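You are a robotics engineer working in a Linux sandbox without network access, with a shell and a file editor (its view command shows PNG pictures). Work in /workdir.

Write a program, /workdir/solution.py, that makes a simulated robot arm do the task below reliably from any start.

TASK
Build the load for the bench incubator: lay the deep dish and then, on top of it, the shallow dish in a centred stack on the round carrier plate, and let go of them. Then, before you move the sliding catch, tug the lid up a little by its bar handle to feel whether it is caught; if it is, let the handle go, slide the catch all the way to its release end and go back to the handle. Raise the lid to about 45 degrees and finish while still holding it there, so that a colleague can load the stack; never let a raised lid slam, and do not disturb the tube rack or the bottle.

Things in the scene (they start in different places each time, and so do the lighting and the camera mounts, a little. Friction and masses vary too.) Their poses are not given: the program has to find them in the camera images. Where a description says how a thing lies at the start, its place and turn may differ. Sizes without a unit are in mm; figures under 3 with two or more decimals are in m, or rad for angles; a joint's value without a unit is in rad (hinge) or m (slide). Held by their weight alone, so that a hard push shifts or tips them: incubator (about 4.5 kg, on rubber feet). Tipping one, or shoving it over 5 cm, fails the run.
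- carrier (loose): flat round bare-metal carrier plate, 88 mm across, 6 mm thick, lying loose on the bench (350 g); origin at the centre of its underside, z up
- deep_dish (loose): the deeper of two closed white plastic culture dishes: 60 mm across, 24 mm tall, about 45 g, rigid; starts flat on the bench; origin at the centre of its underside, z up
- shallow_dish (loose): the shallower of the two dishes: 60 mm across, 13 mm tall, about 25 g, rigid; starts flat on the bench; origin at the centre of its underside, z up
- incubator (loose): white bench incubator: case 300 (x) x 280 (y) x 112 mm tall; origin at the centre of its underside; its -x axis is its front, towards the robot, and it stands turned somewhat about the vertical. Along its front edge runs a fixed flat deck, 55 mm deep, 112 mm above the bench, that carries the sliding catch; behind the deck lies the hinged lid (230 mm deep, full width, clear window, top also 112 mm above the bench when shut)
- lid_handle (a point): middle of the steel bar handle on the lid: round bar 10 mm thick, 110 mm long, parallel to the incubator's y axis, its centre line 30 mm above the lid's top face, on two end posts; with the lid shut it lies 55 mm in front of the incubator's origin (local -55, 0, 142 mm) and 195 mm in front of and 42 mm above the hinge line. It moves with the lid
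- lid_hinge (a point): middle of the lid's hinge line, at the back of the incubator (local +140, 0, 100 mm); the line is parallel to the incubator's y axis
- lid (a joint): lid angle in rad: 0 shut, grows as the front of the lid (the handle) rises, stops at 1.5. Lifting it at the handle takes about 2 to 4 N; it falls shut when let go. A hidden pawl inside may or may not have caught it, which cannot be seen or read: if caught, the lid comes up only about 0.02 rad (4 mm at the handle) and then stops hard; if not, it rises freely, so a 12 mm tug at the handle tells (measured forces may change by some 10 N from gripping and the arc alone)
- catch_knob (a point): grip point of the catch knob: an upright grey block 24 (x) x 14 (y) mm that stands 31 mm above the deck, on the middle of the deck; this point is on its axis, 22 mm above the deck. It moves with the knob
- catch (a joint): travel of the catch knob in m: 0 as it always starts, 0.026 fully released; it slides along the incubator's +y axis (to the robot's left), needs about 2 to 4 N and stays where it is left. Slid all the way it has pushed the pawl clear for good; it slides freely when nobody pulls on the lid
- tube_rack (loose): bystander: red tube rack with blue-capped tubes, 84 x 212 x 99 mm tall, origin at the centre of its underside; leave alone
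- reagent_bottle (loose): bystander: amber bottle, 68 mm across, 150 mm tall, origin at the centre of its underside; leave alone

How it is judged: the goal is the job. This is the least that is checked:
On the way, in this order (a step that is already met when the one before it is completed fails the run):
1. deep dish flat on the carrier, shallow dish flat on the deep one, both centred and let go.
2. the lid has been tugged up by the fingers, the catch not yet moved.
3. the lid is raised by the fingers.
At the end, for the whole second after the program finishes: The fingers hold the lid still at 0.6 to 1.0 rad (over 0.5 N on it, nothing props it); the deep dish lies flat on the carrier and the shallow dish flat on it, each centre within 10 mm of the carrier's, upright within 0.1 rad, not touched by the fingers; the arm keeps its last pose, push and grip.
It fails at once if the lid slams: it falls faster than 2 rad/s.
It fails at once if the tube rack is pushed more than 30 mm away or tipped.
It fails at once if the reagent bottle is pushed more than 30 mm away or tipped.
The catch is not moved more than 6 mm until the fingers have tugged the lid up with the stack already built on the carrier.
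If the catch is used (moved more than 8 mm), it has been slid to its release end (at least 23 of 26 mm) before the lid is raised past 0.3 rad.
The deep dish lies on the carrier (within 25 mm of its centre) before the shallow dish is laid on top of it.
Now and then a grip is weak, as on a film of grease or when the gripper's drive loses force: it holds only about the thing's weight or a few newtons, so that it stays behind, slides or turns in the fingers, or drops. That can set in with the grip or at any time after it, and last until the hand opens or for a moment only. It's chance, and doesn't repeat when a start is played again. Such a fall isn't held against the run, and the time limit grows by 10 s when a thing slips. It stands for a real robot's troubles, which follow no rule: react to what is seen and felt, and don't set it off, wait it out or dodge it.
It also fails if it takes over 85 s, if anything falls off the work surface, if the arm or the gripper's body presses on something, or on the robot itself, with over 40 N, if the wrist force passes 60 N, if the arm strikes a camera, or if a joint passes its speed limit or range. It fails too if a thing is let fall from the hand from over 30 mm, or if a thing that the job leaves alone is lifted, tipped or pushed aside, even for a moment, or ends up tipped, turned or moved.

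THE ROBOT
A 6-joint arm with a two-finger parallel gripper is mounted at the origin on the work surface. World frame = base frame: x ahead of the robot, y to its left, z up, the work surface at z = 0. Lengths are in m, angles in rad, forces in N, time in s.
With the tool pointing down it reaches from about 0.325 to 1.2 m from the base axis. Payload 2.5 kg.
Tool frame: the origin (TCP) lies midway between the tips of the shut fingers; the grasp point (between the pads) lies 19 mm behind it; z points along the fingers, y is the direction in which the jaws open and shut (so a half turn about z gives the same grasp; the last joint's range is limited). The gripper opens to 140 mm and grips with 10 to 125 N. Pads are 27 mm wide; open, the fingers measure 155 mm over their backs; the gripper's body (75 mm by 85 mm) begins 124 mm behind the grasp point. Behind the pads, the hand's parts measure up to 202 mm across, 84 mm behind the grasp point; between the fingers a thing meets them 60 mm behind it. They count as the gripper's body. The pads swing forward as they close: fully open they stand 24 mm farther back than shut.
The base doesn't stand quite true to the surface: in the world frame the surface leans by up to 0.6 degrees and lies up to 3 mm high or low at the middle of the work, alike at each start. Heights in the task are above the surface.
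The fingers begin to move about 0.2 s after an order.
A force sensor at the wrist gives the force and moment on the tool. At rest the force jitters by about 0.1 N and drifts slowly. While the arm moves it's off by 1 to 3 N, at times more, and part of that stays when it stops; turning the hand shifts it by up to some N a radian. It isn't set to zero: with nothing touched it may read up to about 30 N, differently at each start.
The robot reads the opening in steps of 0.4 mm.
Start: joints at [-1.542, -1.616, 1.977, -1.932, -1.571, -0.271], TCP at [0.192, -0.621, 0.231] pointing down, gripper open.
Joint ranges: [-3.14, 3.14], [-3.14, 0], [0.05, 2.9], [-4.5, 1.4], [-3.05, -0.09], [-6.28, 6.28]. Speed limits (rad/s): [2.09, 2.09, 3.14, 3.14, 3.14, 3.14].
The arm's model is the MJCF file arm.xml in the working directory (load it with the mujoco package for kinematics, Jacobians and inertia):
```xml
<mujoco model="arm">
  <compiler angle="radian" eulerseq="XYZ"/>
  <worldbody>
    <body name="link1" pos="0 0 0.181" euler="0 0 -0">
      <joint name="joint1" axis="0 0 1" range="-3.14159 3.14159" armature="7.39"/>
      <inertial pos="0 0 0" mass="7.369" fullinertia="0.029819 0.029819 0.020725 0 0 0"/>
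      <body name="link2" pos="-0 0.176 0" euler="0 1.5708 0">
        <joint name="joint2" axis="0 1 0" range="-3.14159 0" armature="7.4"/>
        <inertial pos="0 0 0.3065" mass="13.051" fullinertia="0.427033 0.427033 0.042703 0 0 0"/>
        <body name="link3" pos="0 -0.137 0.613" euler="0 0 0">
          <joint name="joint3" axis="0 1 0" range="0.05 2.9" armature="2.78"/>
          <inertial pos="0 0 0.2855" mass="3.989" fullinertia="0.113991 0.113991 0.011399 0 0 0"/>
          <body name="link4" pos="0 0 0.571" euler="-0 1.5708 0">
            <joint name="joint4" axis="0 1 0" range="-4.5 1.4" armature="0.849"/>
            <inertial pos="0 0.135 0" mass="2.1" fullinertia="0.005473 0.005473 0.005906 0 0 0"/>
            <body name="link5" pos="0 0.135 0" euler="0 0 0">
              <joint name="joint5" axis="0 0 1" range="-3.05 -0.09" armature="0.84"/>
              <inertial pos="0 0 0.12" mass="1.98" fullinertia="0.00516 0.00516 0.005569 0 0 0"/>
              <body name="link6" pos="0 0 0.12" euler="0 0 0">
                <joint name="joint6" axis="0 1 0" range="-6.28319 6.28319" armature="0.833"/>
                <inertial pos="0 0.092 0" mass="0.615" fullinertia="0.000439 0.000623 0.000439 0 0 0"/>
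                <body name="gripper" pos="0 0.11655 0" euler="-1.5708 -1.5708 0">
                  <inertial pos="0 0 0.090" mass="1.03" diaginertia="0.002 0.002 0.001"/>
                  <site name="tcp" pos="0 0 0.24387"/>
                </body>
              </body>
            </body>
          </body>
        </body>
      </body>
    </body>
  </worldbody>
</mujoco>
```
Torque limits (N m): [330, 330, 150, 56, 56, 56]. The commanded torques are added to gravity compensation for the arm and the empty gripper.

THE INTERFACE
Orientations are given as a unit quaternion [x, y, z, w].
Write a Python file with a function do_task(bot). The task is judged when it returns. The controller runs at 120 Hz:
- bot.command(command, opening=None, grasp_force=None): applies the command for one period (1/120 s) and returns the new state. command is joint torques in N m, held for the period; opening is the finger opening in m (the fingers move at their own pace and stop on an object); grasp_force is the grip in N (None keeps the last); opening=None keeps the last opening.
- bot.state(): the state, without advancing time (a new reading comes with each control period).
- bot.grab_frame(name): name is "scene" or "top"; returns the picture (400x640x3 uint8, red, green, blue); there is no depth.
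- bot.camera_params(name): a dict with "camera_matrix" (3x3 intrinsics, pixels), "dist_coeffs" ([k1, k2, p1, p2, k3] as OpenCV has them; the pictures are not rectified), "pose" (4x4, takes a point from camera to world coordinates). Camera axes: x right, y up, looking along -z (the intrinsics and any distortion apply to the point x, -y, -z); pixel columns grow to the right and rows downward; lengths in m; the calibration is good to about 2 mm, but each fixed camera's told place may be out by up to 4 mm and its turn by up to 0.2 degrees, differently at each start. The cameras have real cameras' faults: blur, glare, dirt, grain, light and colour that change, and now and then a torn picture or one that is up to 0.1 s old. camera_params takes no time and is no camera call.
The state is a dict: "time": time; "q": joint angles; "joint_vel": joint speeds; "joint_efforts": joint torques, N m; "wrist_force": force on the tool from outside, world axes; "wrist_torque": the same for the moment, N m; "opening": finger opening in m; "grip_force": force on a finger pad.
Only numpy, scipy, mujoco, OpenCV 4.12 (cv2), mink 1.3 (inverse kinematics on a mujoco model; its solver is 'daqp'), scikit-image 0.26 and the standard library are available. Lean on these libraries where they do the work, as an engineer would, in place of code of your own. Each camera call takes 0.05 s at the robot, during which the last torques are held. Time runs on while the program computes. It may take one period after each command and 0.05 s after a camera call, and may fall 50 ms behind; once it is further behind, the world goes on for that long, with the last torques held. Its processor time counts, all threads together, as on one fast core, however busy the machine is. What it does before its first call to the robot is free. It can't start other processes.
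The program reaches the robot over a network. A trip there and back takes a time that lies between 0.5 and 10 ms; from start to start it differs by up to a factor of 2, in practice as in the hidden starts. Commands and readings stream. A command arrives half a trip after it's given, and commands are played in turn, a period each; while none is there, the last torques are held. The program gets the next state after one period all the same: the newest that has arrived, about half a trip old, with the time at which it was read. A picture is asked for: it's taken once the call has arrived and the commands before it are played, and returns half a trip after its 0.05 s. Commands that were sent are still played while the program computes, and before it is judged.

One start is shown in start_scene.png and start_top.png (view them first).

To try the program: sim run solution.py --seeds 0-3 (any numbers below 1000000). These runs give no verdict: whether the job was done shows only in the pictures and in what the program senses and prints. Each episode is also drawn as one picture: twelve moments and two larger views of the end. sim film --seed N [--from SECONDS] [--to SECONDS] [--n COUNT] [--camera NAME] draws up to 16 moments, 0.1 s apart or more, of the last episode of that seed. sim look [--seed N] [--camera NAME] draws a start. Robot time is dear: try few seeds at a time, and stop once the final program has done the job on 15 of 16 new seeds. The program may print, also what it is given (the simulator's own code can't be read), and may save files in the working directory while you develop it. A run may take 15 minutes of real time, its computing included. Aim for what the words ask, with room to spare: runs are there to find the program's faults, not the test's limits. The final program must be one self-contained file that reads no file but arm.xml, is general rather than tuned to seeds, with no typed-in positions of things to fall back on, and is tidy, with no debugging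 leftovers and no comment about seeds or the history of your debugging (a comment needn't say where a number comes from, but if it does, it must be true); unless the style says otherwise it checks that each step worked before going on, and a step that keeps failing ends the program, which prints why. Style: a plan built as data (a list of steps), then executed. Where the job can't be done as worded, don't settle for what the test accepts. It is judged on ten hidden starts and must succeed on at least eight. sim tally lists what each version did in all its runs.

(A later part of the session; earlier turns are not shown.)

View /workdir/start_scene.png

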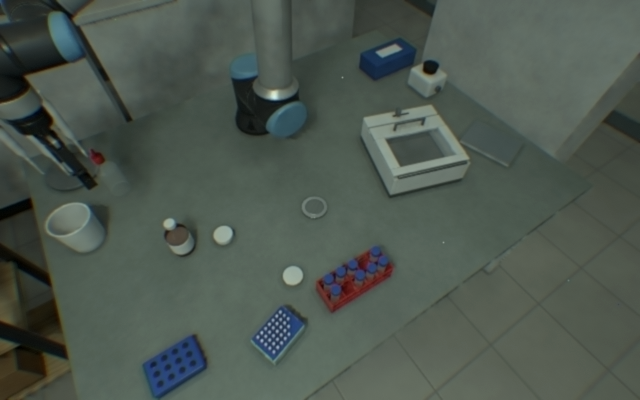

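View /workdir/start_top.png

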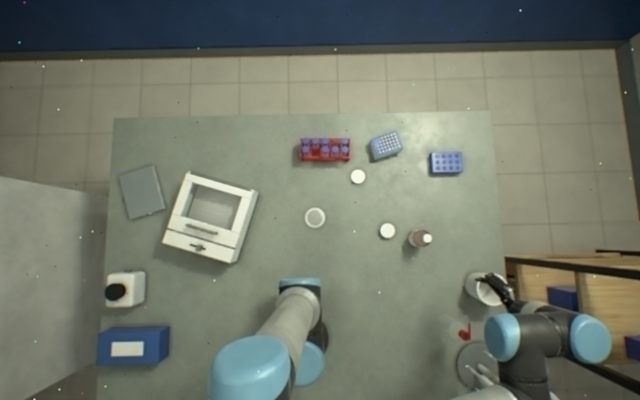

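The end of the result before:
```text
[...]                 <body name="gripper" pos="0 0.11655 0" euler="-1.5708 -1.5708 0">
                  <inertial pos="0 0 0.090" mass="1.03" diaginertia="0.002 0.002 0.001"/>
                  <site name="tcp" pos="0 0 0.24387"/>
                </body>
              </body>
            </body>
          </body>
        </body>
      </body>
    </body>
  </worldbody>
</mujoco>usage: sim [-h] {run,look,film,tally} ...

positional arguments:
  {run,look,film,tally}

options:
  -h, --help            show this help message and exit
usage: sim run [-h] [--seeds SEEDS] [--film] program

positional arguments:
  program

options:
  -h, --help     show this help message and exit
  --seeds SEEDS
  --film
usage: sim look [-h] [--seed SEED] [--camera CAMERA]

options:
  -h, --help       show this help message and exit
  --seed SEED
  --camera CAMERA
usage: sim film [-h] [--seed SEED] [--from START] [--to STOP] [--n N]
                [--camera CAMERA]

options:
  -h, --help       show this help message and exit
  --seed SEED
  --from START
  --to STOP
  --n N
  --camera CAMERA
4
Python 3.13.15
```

```bash
cd /workdir; for s in 0 1 2; do sim look --seed $s; done; sim look --seed 3 --camera top; ls -la pics; sim tally
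```

```text
picture: /workdir/pics/look_1.png
picture: /workdir/pics/look_2.png
picture: /workdir/pics/look_3.png
picture: /workdir/pics/look_4.png
total 1164
drwxr-xr-x 2 agent agent   4096 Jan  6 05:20 .
drwxr-xr-x 3 agent agent   4096 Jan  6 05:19 ..
-rw-r--r-- 1 agent agent 366317 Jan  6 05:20 look_1.png
-rw-r--r-- 1 agent agent 275698 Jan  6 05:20 look_2.png
-rw-r--r-- 1 agent agent 282687 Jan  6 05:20 look_3.png
-rw-r--r-- 1 agent agent 248206 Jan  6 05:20 look_4.png
no runs yet
```

View /workdir/pics/look_1.png

View /workdir/pics/look_2.png

View /workdir/pics/look_4.png

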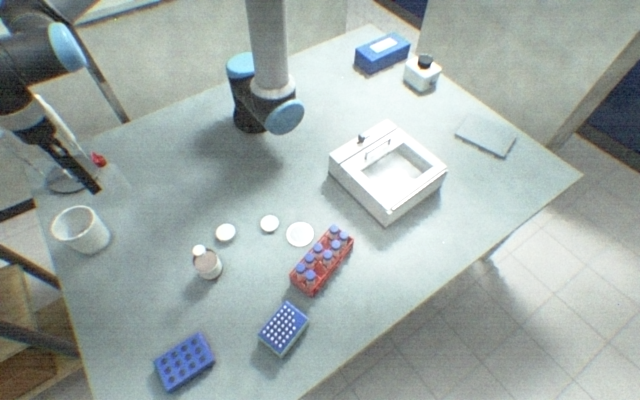

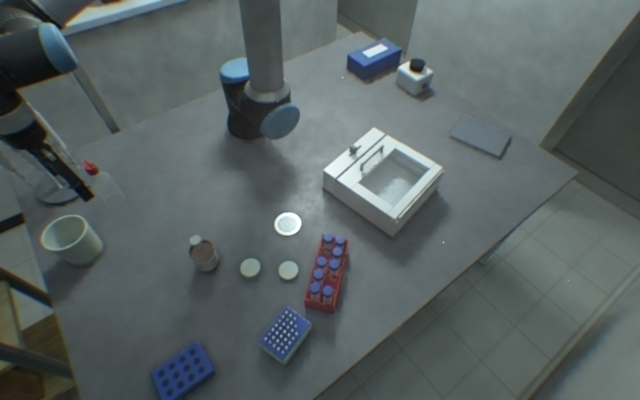

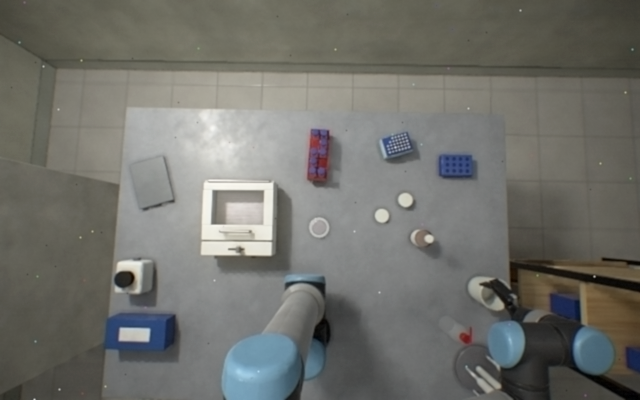

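```bash
cd /workdir; mkdir -p data; cat > cap.py <<'E'
import numpy as np, time, pickle, os
def do_task(bot):
    s=bot.state(); d={'state':s}
    for c in ('scene','top'):
        d[c+'_p']=bot.camera_params(c); d[c]=[]
    for i in range(5):
        for c in ('scene','top'):
            d[c].append(bot.grab_frame(c))
    d['state2']=bot.state()
    n='/workdir/data/cap_%d.pkl'%time.time_ns()
    pickle.dump(d,open(n,'wb'))
    print(n); print(s); print(d['state2']['q']-s['q'], d['state2']['time'])
    print(d['scene_p']);print(d['top_p'])
E
time sim run cap.py --seeds 0-1; ls data pics
```

```text
seed 0: ran (1.83 s)
  peaks (forces smoothed over 0.04 s; joint_speed as a share of its limit): {'wrist_N': 0.42, 'joint_speed': 0.0}
  printed:
    /workdir/data/cap_1799212884475244538.pkl
    {'time': 0.0, 'q': array([-1.54201011, -1.61593611,  1.97831947, -1.93160664, -1.57080006,
           -0.27102217]), 'joint_vel': array([ 0.00195423, -0.00112983, -0.00394628, -0.0016358 , -0.00325232,
           -0.00012848]), 'joint_efforts': array([ 1.52514941e-01, -4.05165067e+01, -4.46028539e+01, -4.25475872e+00,
            8.80866551e-04,  1.89061576e-03]), 'wrist_force': array([  7.39307136,  14.25844628, -23.88602012]), 'wrist_torque': array([ 0.48067592, -0.02300545,  0.13648709]), 'grip_force': 0.0, 'opening': 0.14014000000000001}
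    [ 6.53569788e-06  2.16399688e-05 -4.24887358e-05 -3.53187958e-06
      4.60071761e-05  1.81575776e-05] 0.5333
    {'camera_matrix': array([[355.35555556,   0.        , 319.5       ],
           [  0.        , 355.35555556, 199.5       ],
           [  0.        ,   0.        ,   1.        ]]), 'dist_coeffs': array([-0.05,  0.06,  0.  ,  0.  ,  0.  ]), 'pose': array([[ 0.57605281, -0.67642481,  0.45892552,  1.06000564],
           [ 0.81741157,  0.47753129, -0.32218348, -0.42263209],
           [-0.00121839,  0.56072573,  0.82800071,  1.03690192],
           [ 0.        ,  0.        ,  0.        ,  1.        ]])}
    {'camera_matrix': array([[291.41111111,   0.        , 320.62222222],
           [  0.        , 291.23333333, 203.58888889],
           [  0.        ,   0.        ,   1.        ]]), 'dist_coeffs': array([0., 0., 0., 0., 0.]), 'pose': array([[-0.00591282,  0.99340701, -0.11448821,  0.4220875 ],
           [-0.99996747, -0.00524574,  0.00612706, -0.06607487],
           [ 0.00548609,  0.11452071,  0.99340571,  1.24012141],
           [ 0.        ,  0.        ,  0.        ,  1.        ]])}
seed 1: ran (1.82 s)
  peaks (forces smoothed over 0.04 s; joint_speed as a share of its limit): {'wrist_N': 0.41, 'joint_speed': 0.0}
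  printed:
    /workdir/data/cap_1799212885687084315.pkl
    {'time': 0.0, 'q': array([-1.54199971, -1.61592658,  1.97830497, -1.93161699, -1.57079712,
           -0.27099467]), 'joint_vel': array([-0.00073386,  0.00076508, -0.00337296, -0.00017977,  0.00422779,
            0.00326327]), 'joint_efforts': array([ 1.53556111e-01, -4.05228027e+01, -4.46004776e+01, -4.25404570e+00,
            6.18643341e-03,  4.44119571e-03]), 'wrist_force': array([  2.13684603, -13.55808288,  -6.1583914 ]), 'wrist_torque': array([ 0.04657274, -0.00098529,  0.03880321]), 'grip_force': 0.0, 'opening': 0.14014000000000001}
    [ 5.92729090e-06  1.92626119e-05 -6.27168357e-06 -1.04536324e-05
      4.36158775e-05  3.86035206e-06] 0.525
    {'camera_matrix': array([[355.35555556,   0.        , 319.5       ],
           [  0.        , 355.35555556, 199.5       ],
           [  0.        ,   0.        ,   1.        ]]), 'dist_coeffs': array([-0.05,  0.06,  0.  ,  0.  ,  0.  ]), 'pose': array([[ 0.60217772, -0.64749865,  0.4670412 ,  1.06190523],
           [ 0.79835693,  0.48628555, -0.35517964, -0.44475251],
           [ 0.00286295,  0.58674685,  0.80976536,  1.00051544],
           [ 0.        ,  0.        ,  0.        ,  1.        ]])}
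    {'camera_matrix': array([[291.41111111,   0.        , 320.62222222],
           [  0.        , 291.23333333, 203.58888889],
           [  0.        ,   0.        ,   1.        ]]), 'dist_coeffs': array([0., 0., 0., 0., 0.]), 'pose': array([[-0.02011621,  0.99213522, -0.12354372,  0.40707281],
           [-0.99979661, -0.019784  ,  0.00391531, -0.05618118],
           [ 0.00144032,  0.12359735,  0.99233141,  1.26274746],
           [ 0.        ,  0.        ,  0.        ,  1.        ]])}
2 run
data:
cap_1799212884475244538.pkl
cap_1799212885687084315.pkl

pics:
look_1.png
look_2.png
look_3.png
look_4.png

real	0m6.925s
user	0m0.034s
sys	0m0.005s
```

```bash
cd /workdir; sed -i '/print(d\[.scene_p/d; s/print(n); print(s).*/print(n)/' cap.py; sim run cap.py --seeds 2-23 | grep -c pkl; i=0; for f in data/cap_*.pkl; do mv $f data/s$i.pkl; i=$((i+1)); done
cat > mont.py <<'E'
import pickle,cv2,numpy as np,sys
for c in ('top','scene'):
  for k in range(2):
    ims=[]
    for i in range(12*k,12*k+12):
        d=pickle.load(open(f'data/s{i}.pkl','rb'))
        im=d[c][0][:,:,::-1].copy()
        im = im[90:310,110:490] if c=='top' else im[80:340,110:560]
        im=cv2.resize(im,(570,330),interpolation=cv2.INTER_CUBIC)
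        cv2.putText(im,str(i),(5,20),0,0.7,(0,255,255),2); ims.append(im)
    cv2.imwrite(f'pics/m_{c}{k}.png',np.vstack([np.hstack(ims[j:j+3]) for j in range(0,12,3)]))
E
python mont.py
```

View /workdir/pics/m_top0.png

View /workdir/pics/m_scene0.png

View /workdir/pics/m_top1.png

View /workdir/pics/m_scene1.png

```text
22
```

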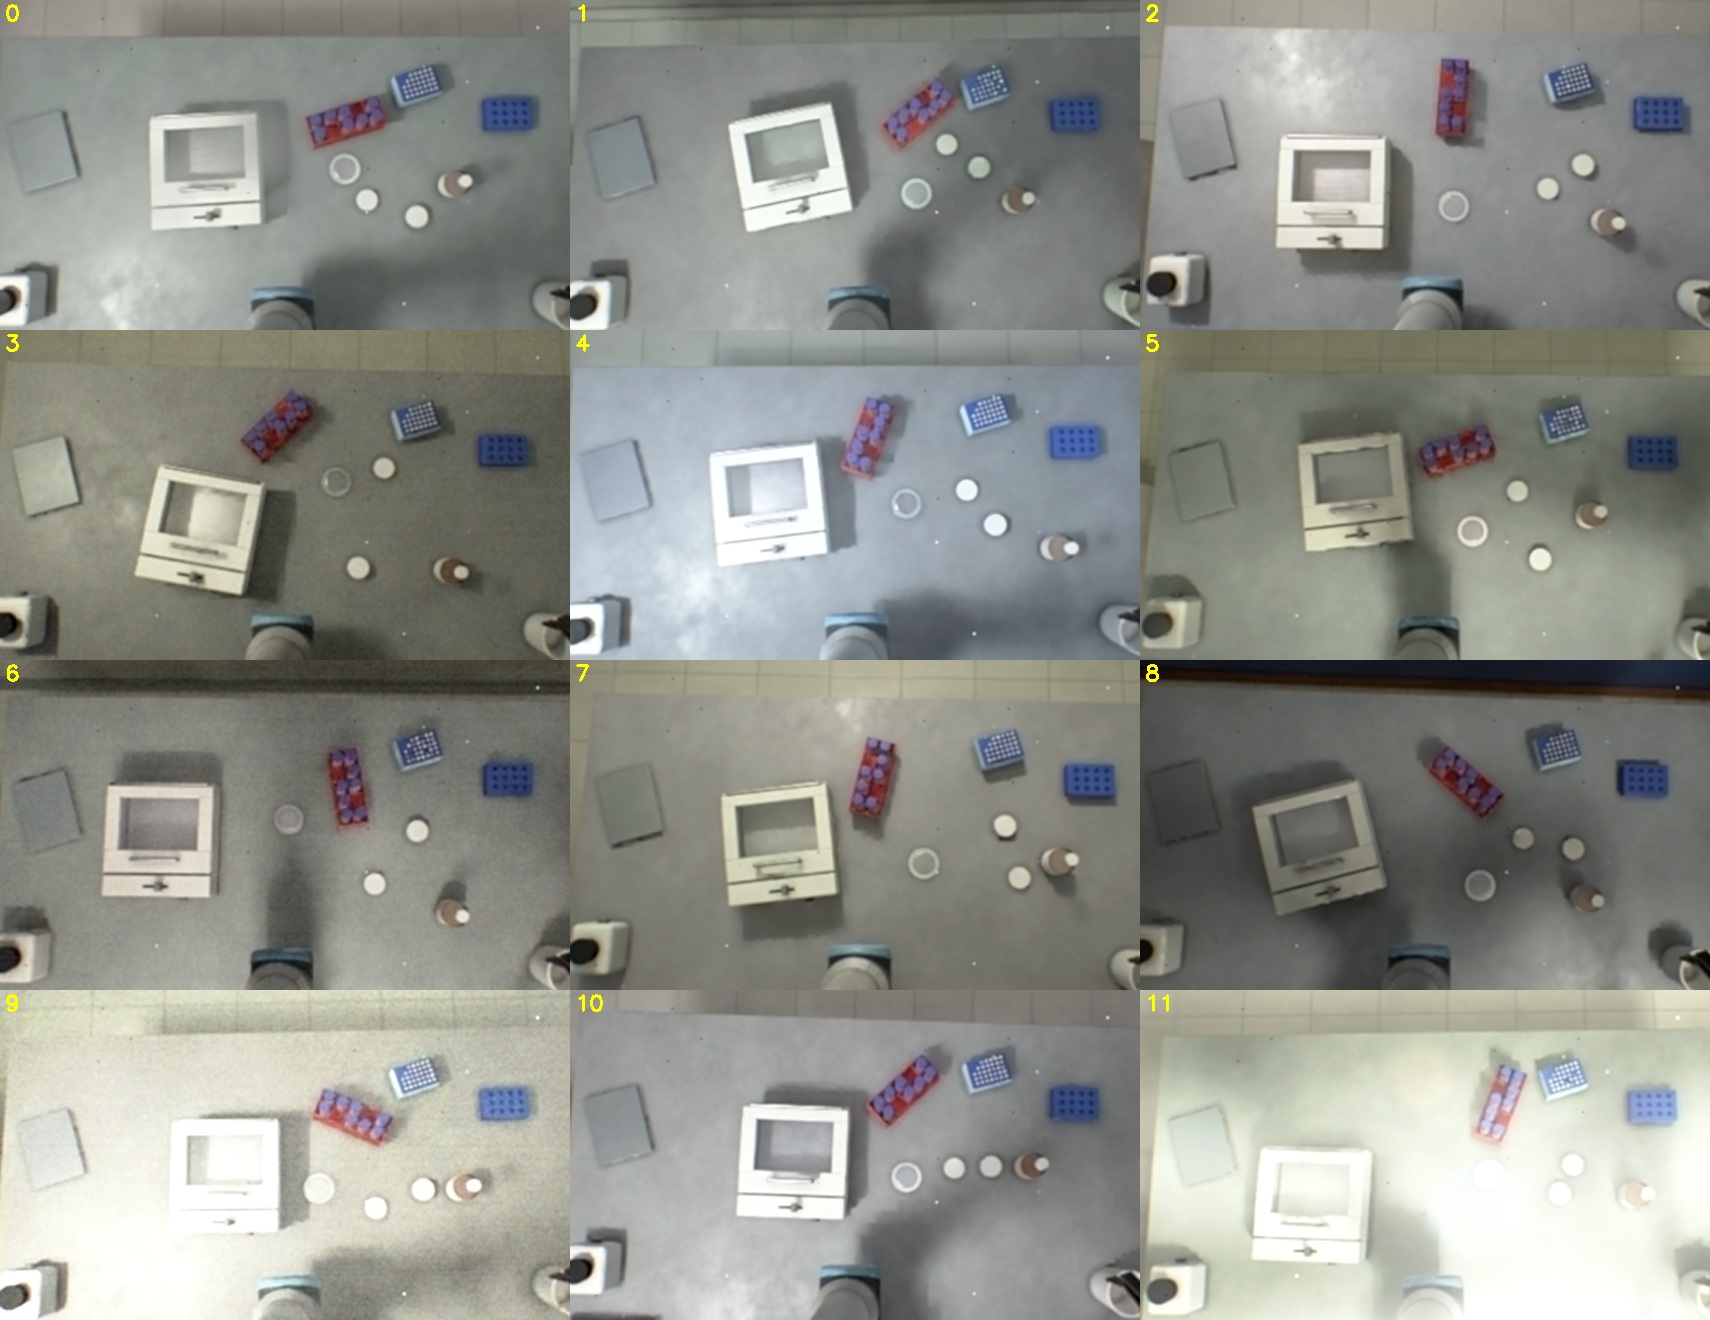

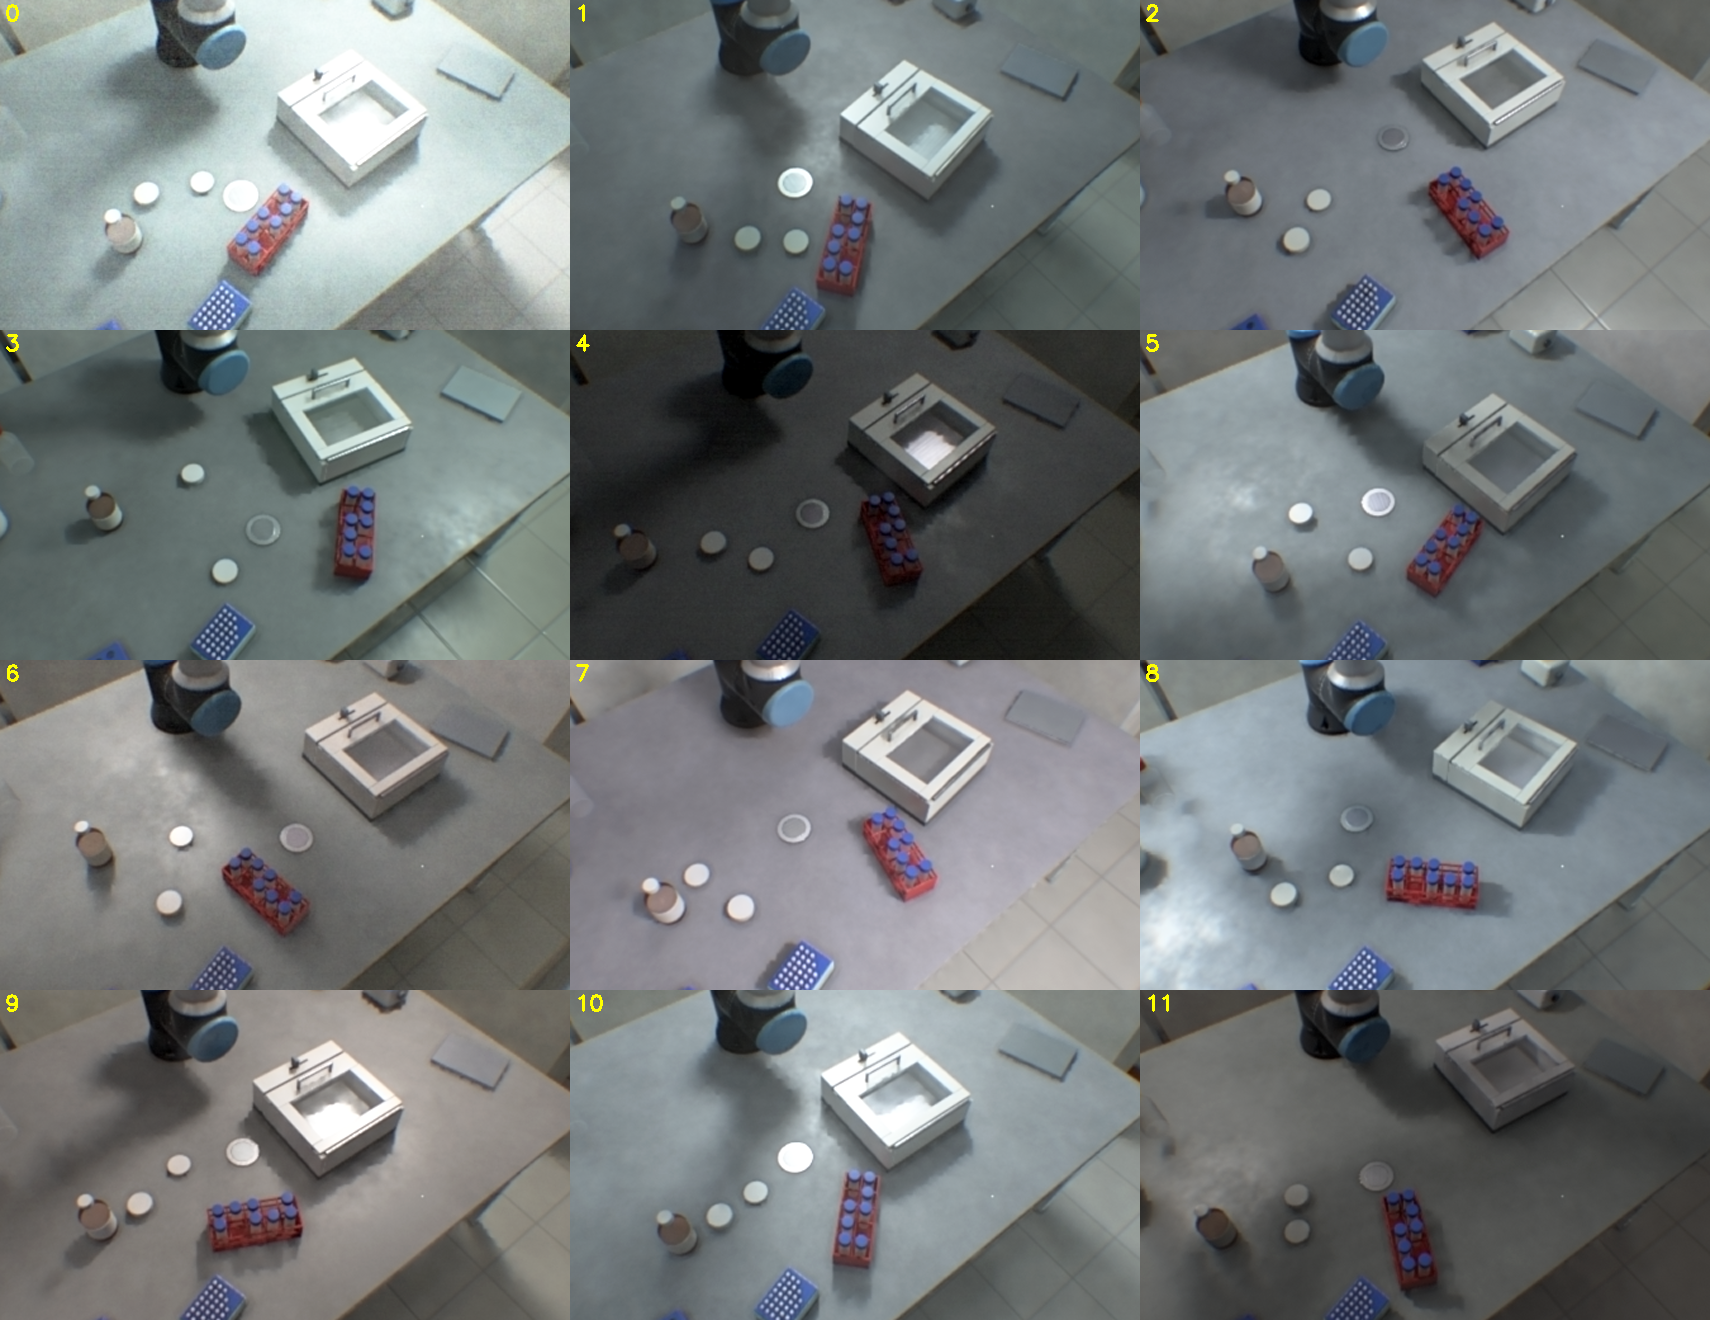

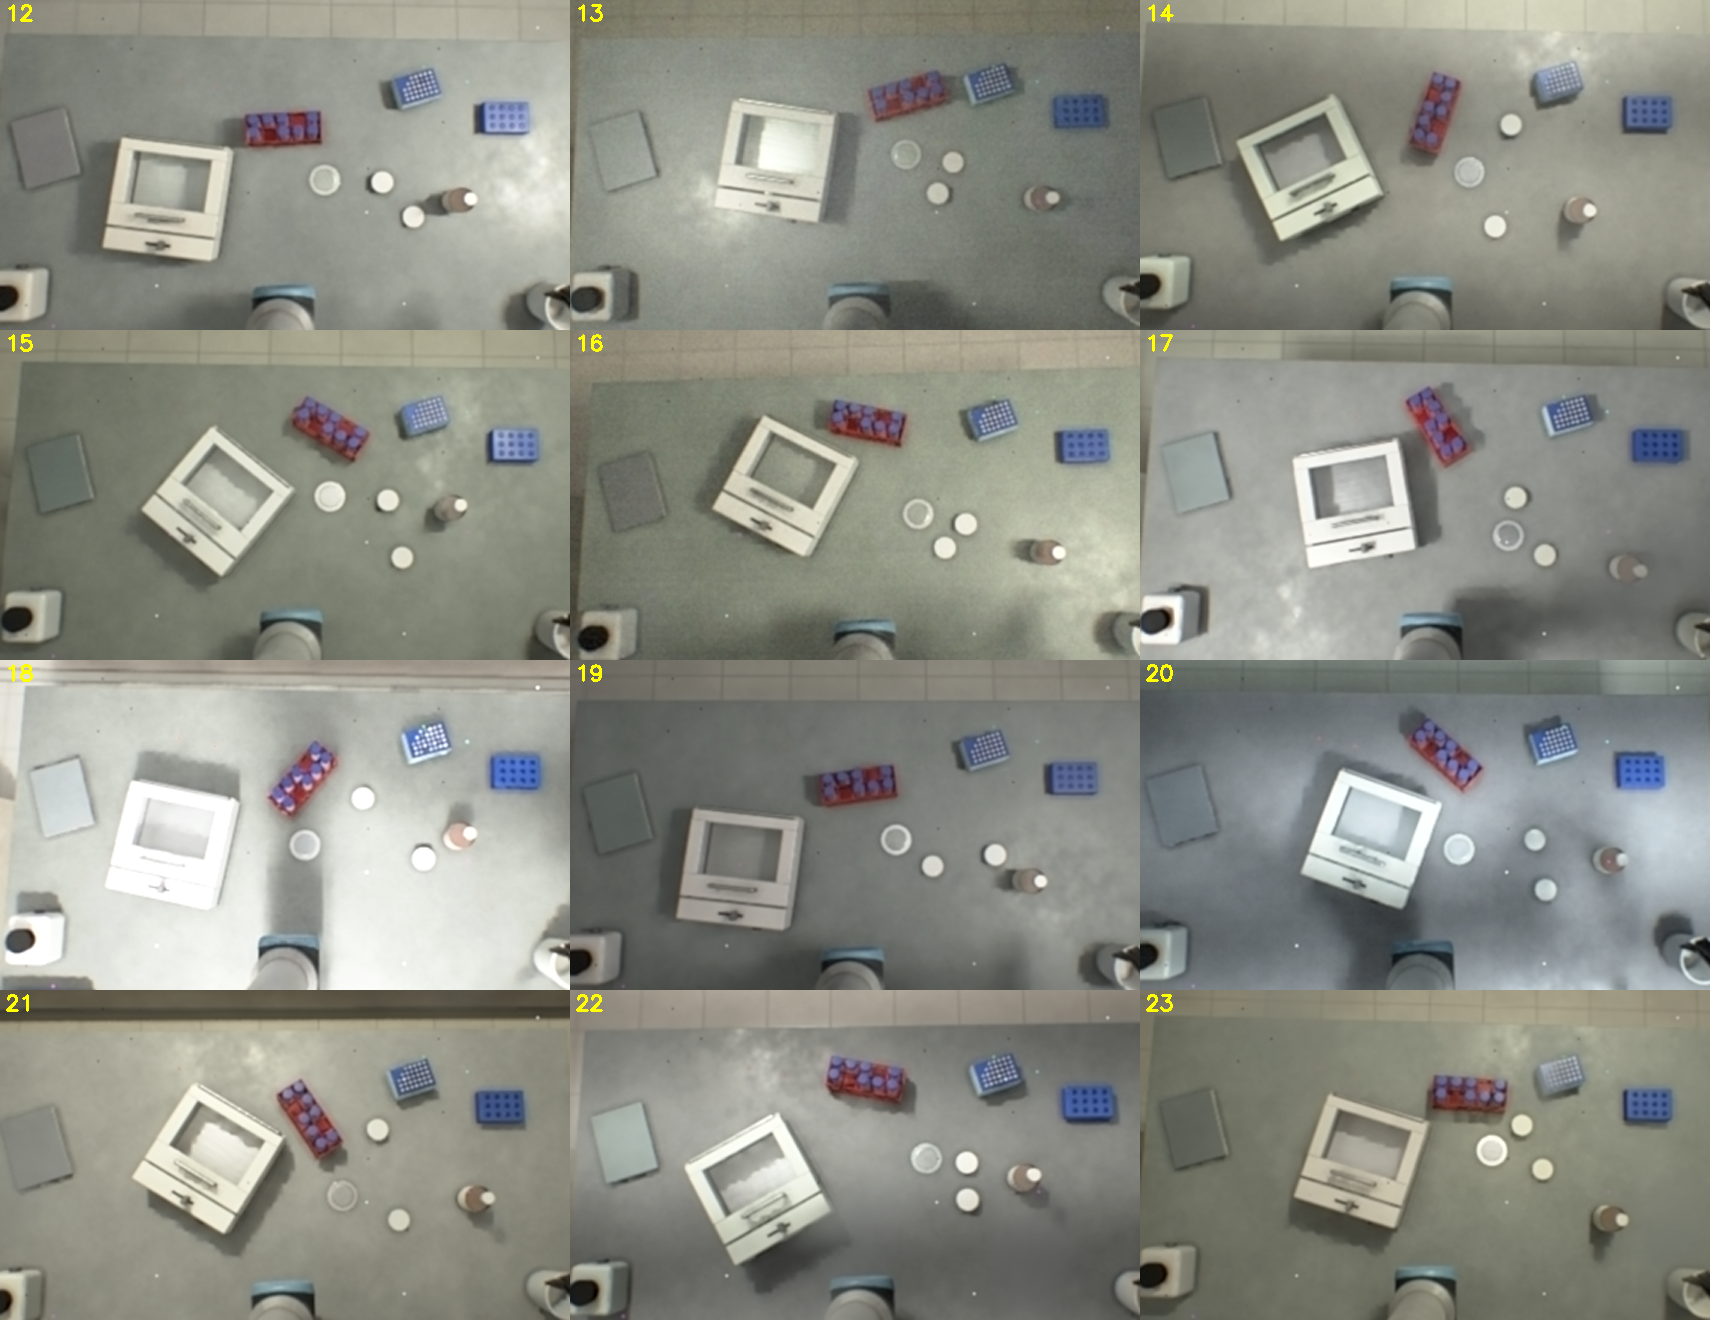

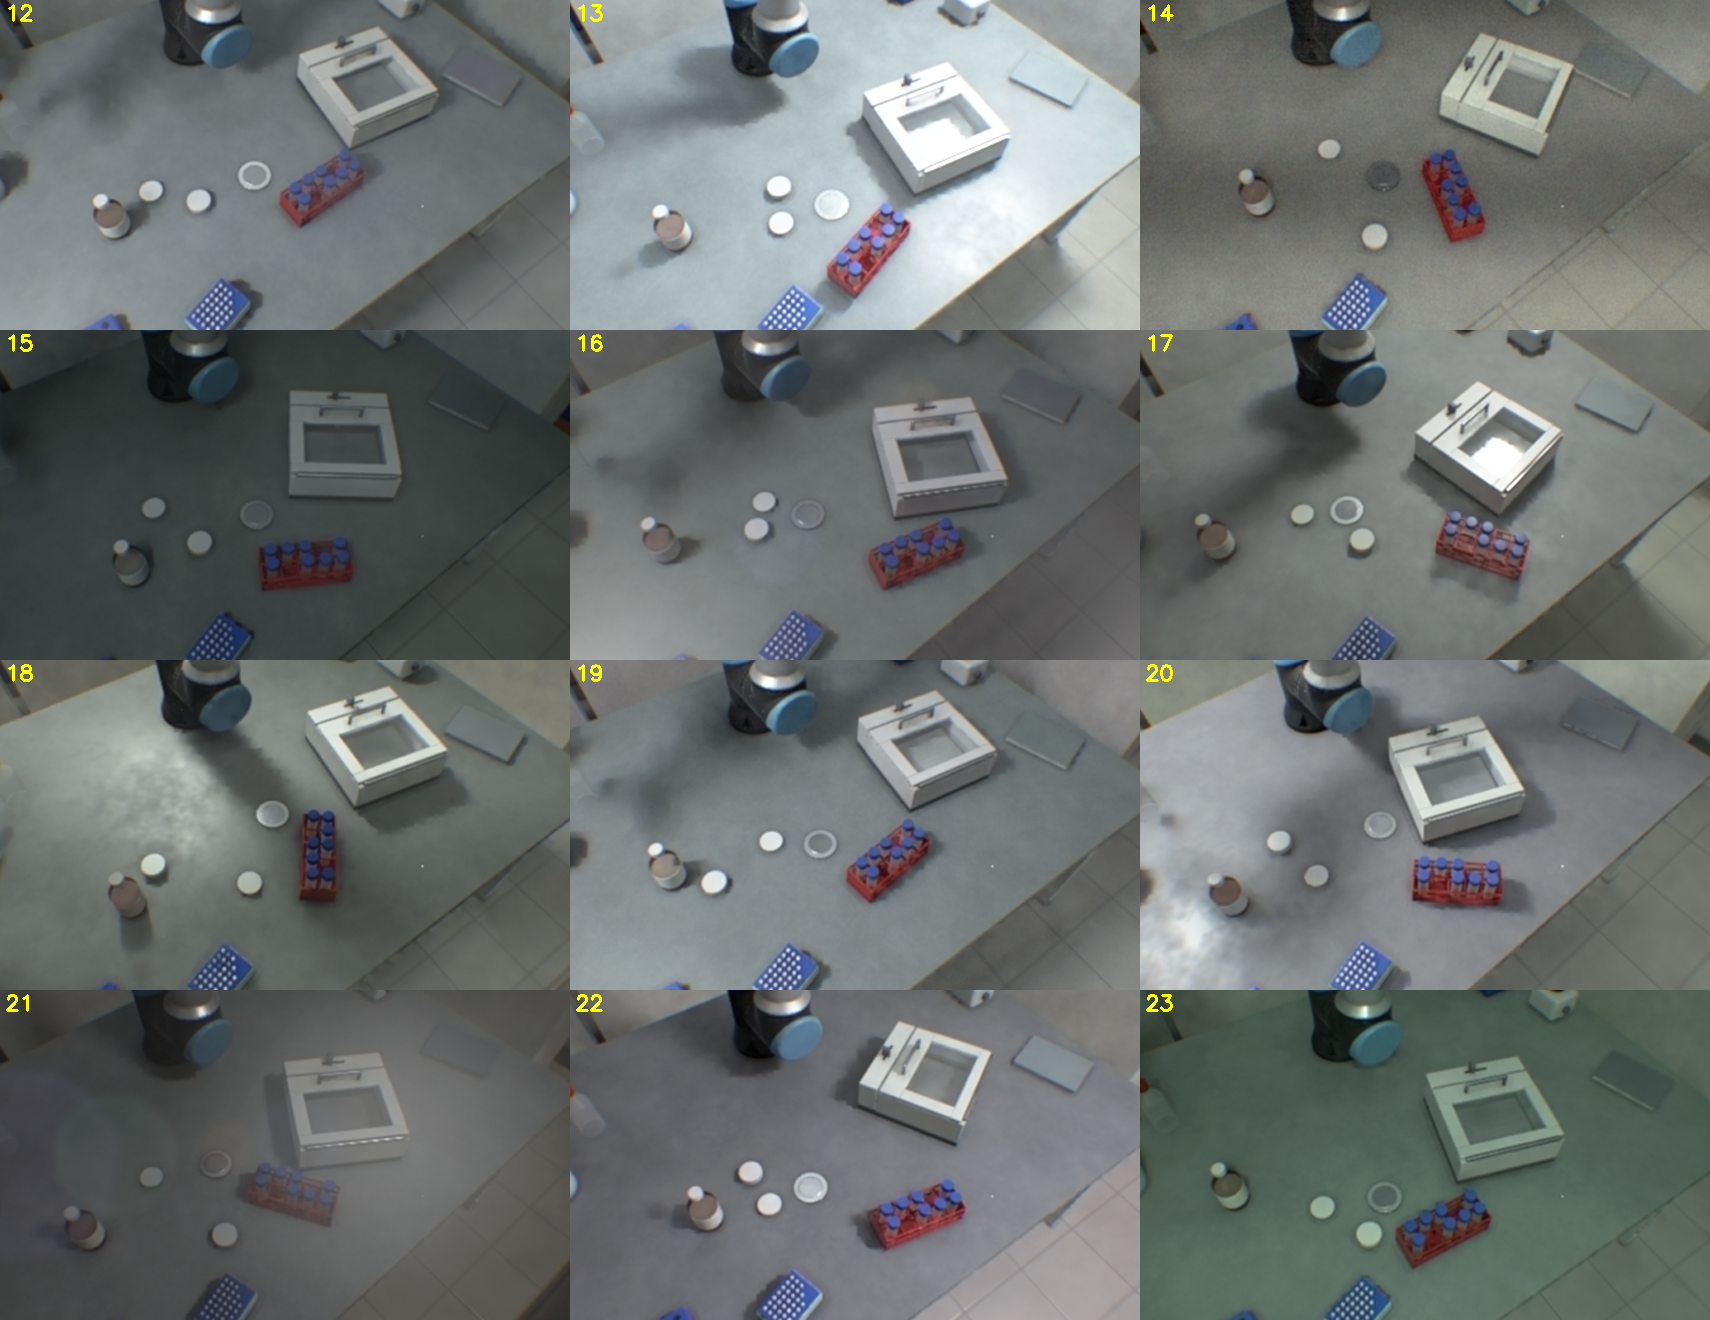

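```bash
cd /workdir; cat > vis.py <<'E'
import pickle,cv2,numpy as np
def load(i): return pickle.load(open(f'/workdir/data/s{i}.pkl','rb'))
def proj(p,P):
    T=p['pose']; c=(P-T[:3,3])@T[:3,:3]; x=c[...,0]/-c[...,2]; y=-c[...,1]/-c[...,2]
    k=p['dist_coeffs']; r=x*x+y*y; f=1+k[0]*r+k[1]*r*r+k[4]*r**3
    K=p['camera_matrix']; return np.stack([K[0,0]*x*f+K[0,2],K[1,1]*y*f+K[1,2]],-1)
def ortho(im,p,x0,x1,y0,y1,z,res):
    X,Y=np.meshgrid(np.arange(x1,x0,-res),np.arange(y1,y0,-res),indexing='ij')
    uv=proj(p,np.stack([X,Y,np.full_like(X,z)],-1)).astype(np.float32)
    return cv2.remap(im,uv[...,0],uv[...,1],cv2.INTER_CUBIC)
E
python - <<'E'
from vis import *
rows=[]
for i in (1,3,11):
    d=load(i); r=[]
    for c in ('top','scene'):
        im=np.mean(d[c],0).astype(np.uint8)[:,:,::-1]
        r.append(ortho(im,d[c+'_p'],0.25,0.8,-0.05,0.55,0.112,0.001)[:550,:600])
    rows.append(np.vstack(r))
cv2.imwrite('pics/a.png',np.hstack(rows))
rows=[]
for i in (1,3,11):
    d=load(i); r=[]
    for c in ('top','scene'):
        im=np.mean(d[c],0).astype(np.uint8)[:,:,::-1]
        r.append(ortho(im,d[c+'_p'],0.3,0.85,-0.55,0.05,0.01,0.001)[:550,:600])
    rows.append(np.vstack(r))
cv2.imwrite('pics/b.png',np.hstack(rows))
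for i in range(24):
    d=load(i)
    print(i,[ (np.round([f.mean() for f in d[c]],0), np.round([np.abs(f-np.median(d[c],0)).mean() for f in d[c]],1)) for c in ('top','scene')])
E
```

View /workdir/pics/a.png

View /workdir/pics/b.png

```text
0 [(array([117., 117., 117., 117., 117.]), array([0.2, 0.2, 0.2, 0.2, 0.2])), (array([165., 103., 104., 108., 152.]), array([52.5,  9.9,  8.5,  4.8, 39.1]))]
1 [(array([121., 121., 121., 121., 121.]), array([0.2, 0.2, 0.2, 0.2, 0.2])), (array([95., 96., 96., 94., 94.]), array([1.9, 2. , 1.6, 1.9, 2.2]))]
2 [(array([111., 111., 111., 111., 111.]), array([0.5, 0.4, 0.4, 0.4, 0.5])), (array([109., 108., 106., 107., 108.]), array([2. , 1.8, 1.9, 1.9, 1.7]))]
3 [(array([93., 93., 93., 93., 94.]), array([2.1, 1.2, 1.6, 1.7, 2.8])), (array([102., 102.,  68.,  93., 133.]), array([ 1. ,  0.7, 32.8,  8.2, 31.7]))]
4 [(array([136., 136., 136., 136., 136.]), array([0.2, 0.2, 0.2, 0.2, 0.2])), (array([42., 88., 93., 93., 93.]), array([49.1,  3.5,  1.9,  2.3,  2.2]))]
5 [(array([107., 108., 107., 108., 109.]), array([1.8, 2.8, 1.4, 3.9, 5.4])), (array([102., 100., 138., 102., 101.]), array([ 4.9,  4.7, 33.9,  2.8,  2.6]))]
6 [(array([113., 112., 113., 113., 111.]), array([2.1, 2.8, 1.8, 3.2, 4.4])), (array([108., 107.,  83., 105.,  92.]), array([ 3.1,  1.9, 22. ,  0.3, 13.2]))]
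7 [(array([110., 110., 110., 110., 110.]), array([0.7, 0.4, 0.3, 0.2, 0.5])), (array([143.,  84.,  73.,  85.,  84.]), array([58.5,  0.8, 11.6,  0.4,  0.4]))]
8 [(array([67., 69., 68., 70., 69.]), array([3.7, 0.7, 1.8, 2.7, 5.3])), (array([124., 131., 161.,  89., 135.]), array([ 7. ,  0. , 30.1, 41.5,  4.2]))]
9 [(array([173., 173., 172., 173., 173.]), array([2.4, 2.4, 2.4, 2.4, 2.4])), (array([106.,  55.,  61., 106., 106.]), array([ 0.5, 50.9, 44.9,  0.6,  0.6]))]
10 [(array([127., 127., 127., 127., 127.]), array([0.5, 0.5, 0.5, 0.5, 0.5])), (array([123.,  92.,  92.,  92.,  92.]), array([31.3,  0.4,  0.4,  0.4,  0.4]))]
11 [(array([199., 195., 197., 191., 186.]), array([14.4,  2.9,  7. , 10.9, 22.7])), (array([ 69.,  85.,  59.,  85., 107.]), array([15.2,  0.2, 25.1,  0.2, 22.3]))]
12 [(array([125., 125., 125., 125., 125.]), array([0.4, 0.5, 0.4, 0.4, 0.5])), (array([108., 115., 115., 116., 116.]), array([7.4, 0.7, 0.4, 0.7, 1.1]))]
13 [(array([97., 97., 97., 97., 97.]), array([1.4, 1.4, 1.4, 1.4, 1.4])), (array([160., 107., 189., 163., 105.]), array([ 0. , 52.9, 29.5,  3.6, 54.3]))]
14 [(array([113., 109., 111., 109., 113.]), array([10.1,  2.2,  4.8,  7.3, 15.5])), (array([104., 109., 110., 119., 107.]), array([16.6, 11.1,  4.7, 10.8,  6.2]))]
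15 [(array([111., 111., 111., 111., 111.]), array([0.4, 0.4, 0.4, 0.4, 0.4])), (array([ 56., 125.,  82.,  36., 107.]), array([25. , 43.6,  0. , 45.8, 25.1]))]
16 [(array([120., 120., 120., 120., 120.]), array([1.3, 1.3, 1.4, 1.3, 1.3])), (array([ 98.,  97., 139., 139., 136.]), array([37.4, 39. ,  2.8,  3. ,  0. ]))]
17 [(array([122., 124., 123., 124., 124.]), array([3.2, 0.6, 1.5, 2.3, 4.7])), (array([101., 125., 144., 126., 126.]), array([25.2,  2.7, 17.9,  0.7,  0.2]))]
18 [(array([201., 201., 201., 201., 201.]), array([0.3, 0.3, 0.3, 0.3, 0.4])), (array([102.,  88.,  87.,  84.,  50.]), array([14.7,  4.7,  0.9,  5.3, 37.2]))]
19 [(array([96., 96., 96., 96., 96.]), array([0.2, 0.2, 0.2, 0.2, 0.2])), (array([115., 115.,  98., 114., 114.]), array([ 0.7,  0.9, 16.2,  0.6,  0.6]))]
20 [(array([133., 132., 132., 123., 116.]), array([ 9.5, 13.7,  6.8, 20.9, 29.7])), (array([124.,  78.,  78.,  78.,  90.]), array([44.9,  0.4,  0.4,  0.4, 10.9]))]
21 [(array([108., 108., 108., 107., 107.]), array([0.7, 0.3, 0.4, 0.5, 1. ])), (array([72., 88., 72., 48., 72.]), array([ 0.3, 15.5,  0.2, 24. ,  0.3]))]
22 [(array([120., 119., 120., 116., 111.]), array([11.9,  2.4,  5.9,  8.7, 18.7])), (array([117., 117.,  93., 117., 117.]), array([ 0.3,  0.3, 23.8,  0.3,  0.3]))]
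23 [(array([101., 101., 101., 101., 101.]), array([0.2, 0.2, 0.2, 0.2, 0.2])), (array([ 84.,  84.,  85.,  68., 106.]), array([ 1. ,  0.2,  1. , 16.2, 21.8]))]
```

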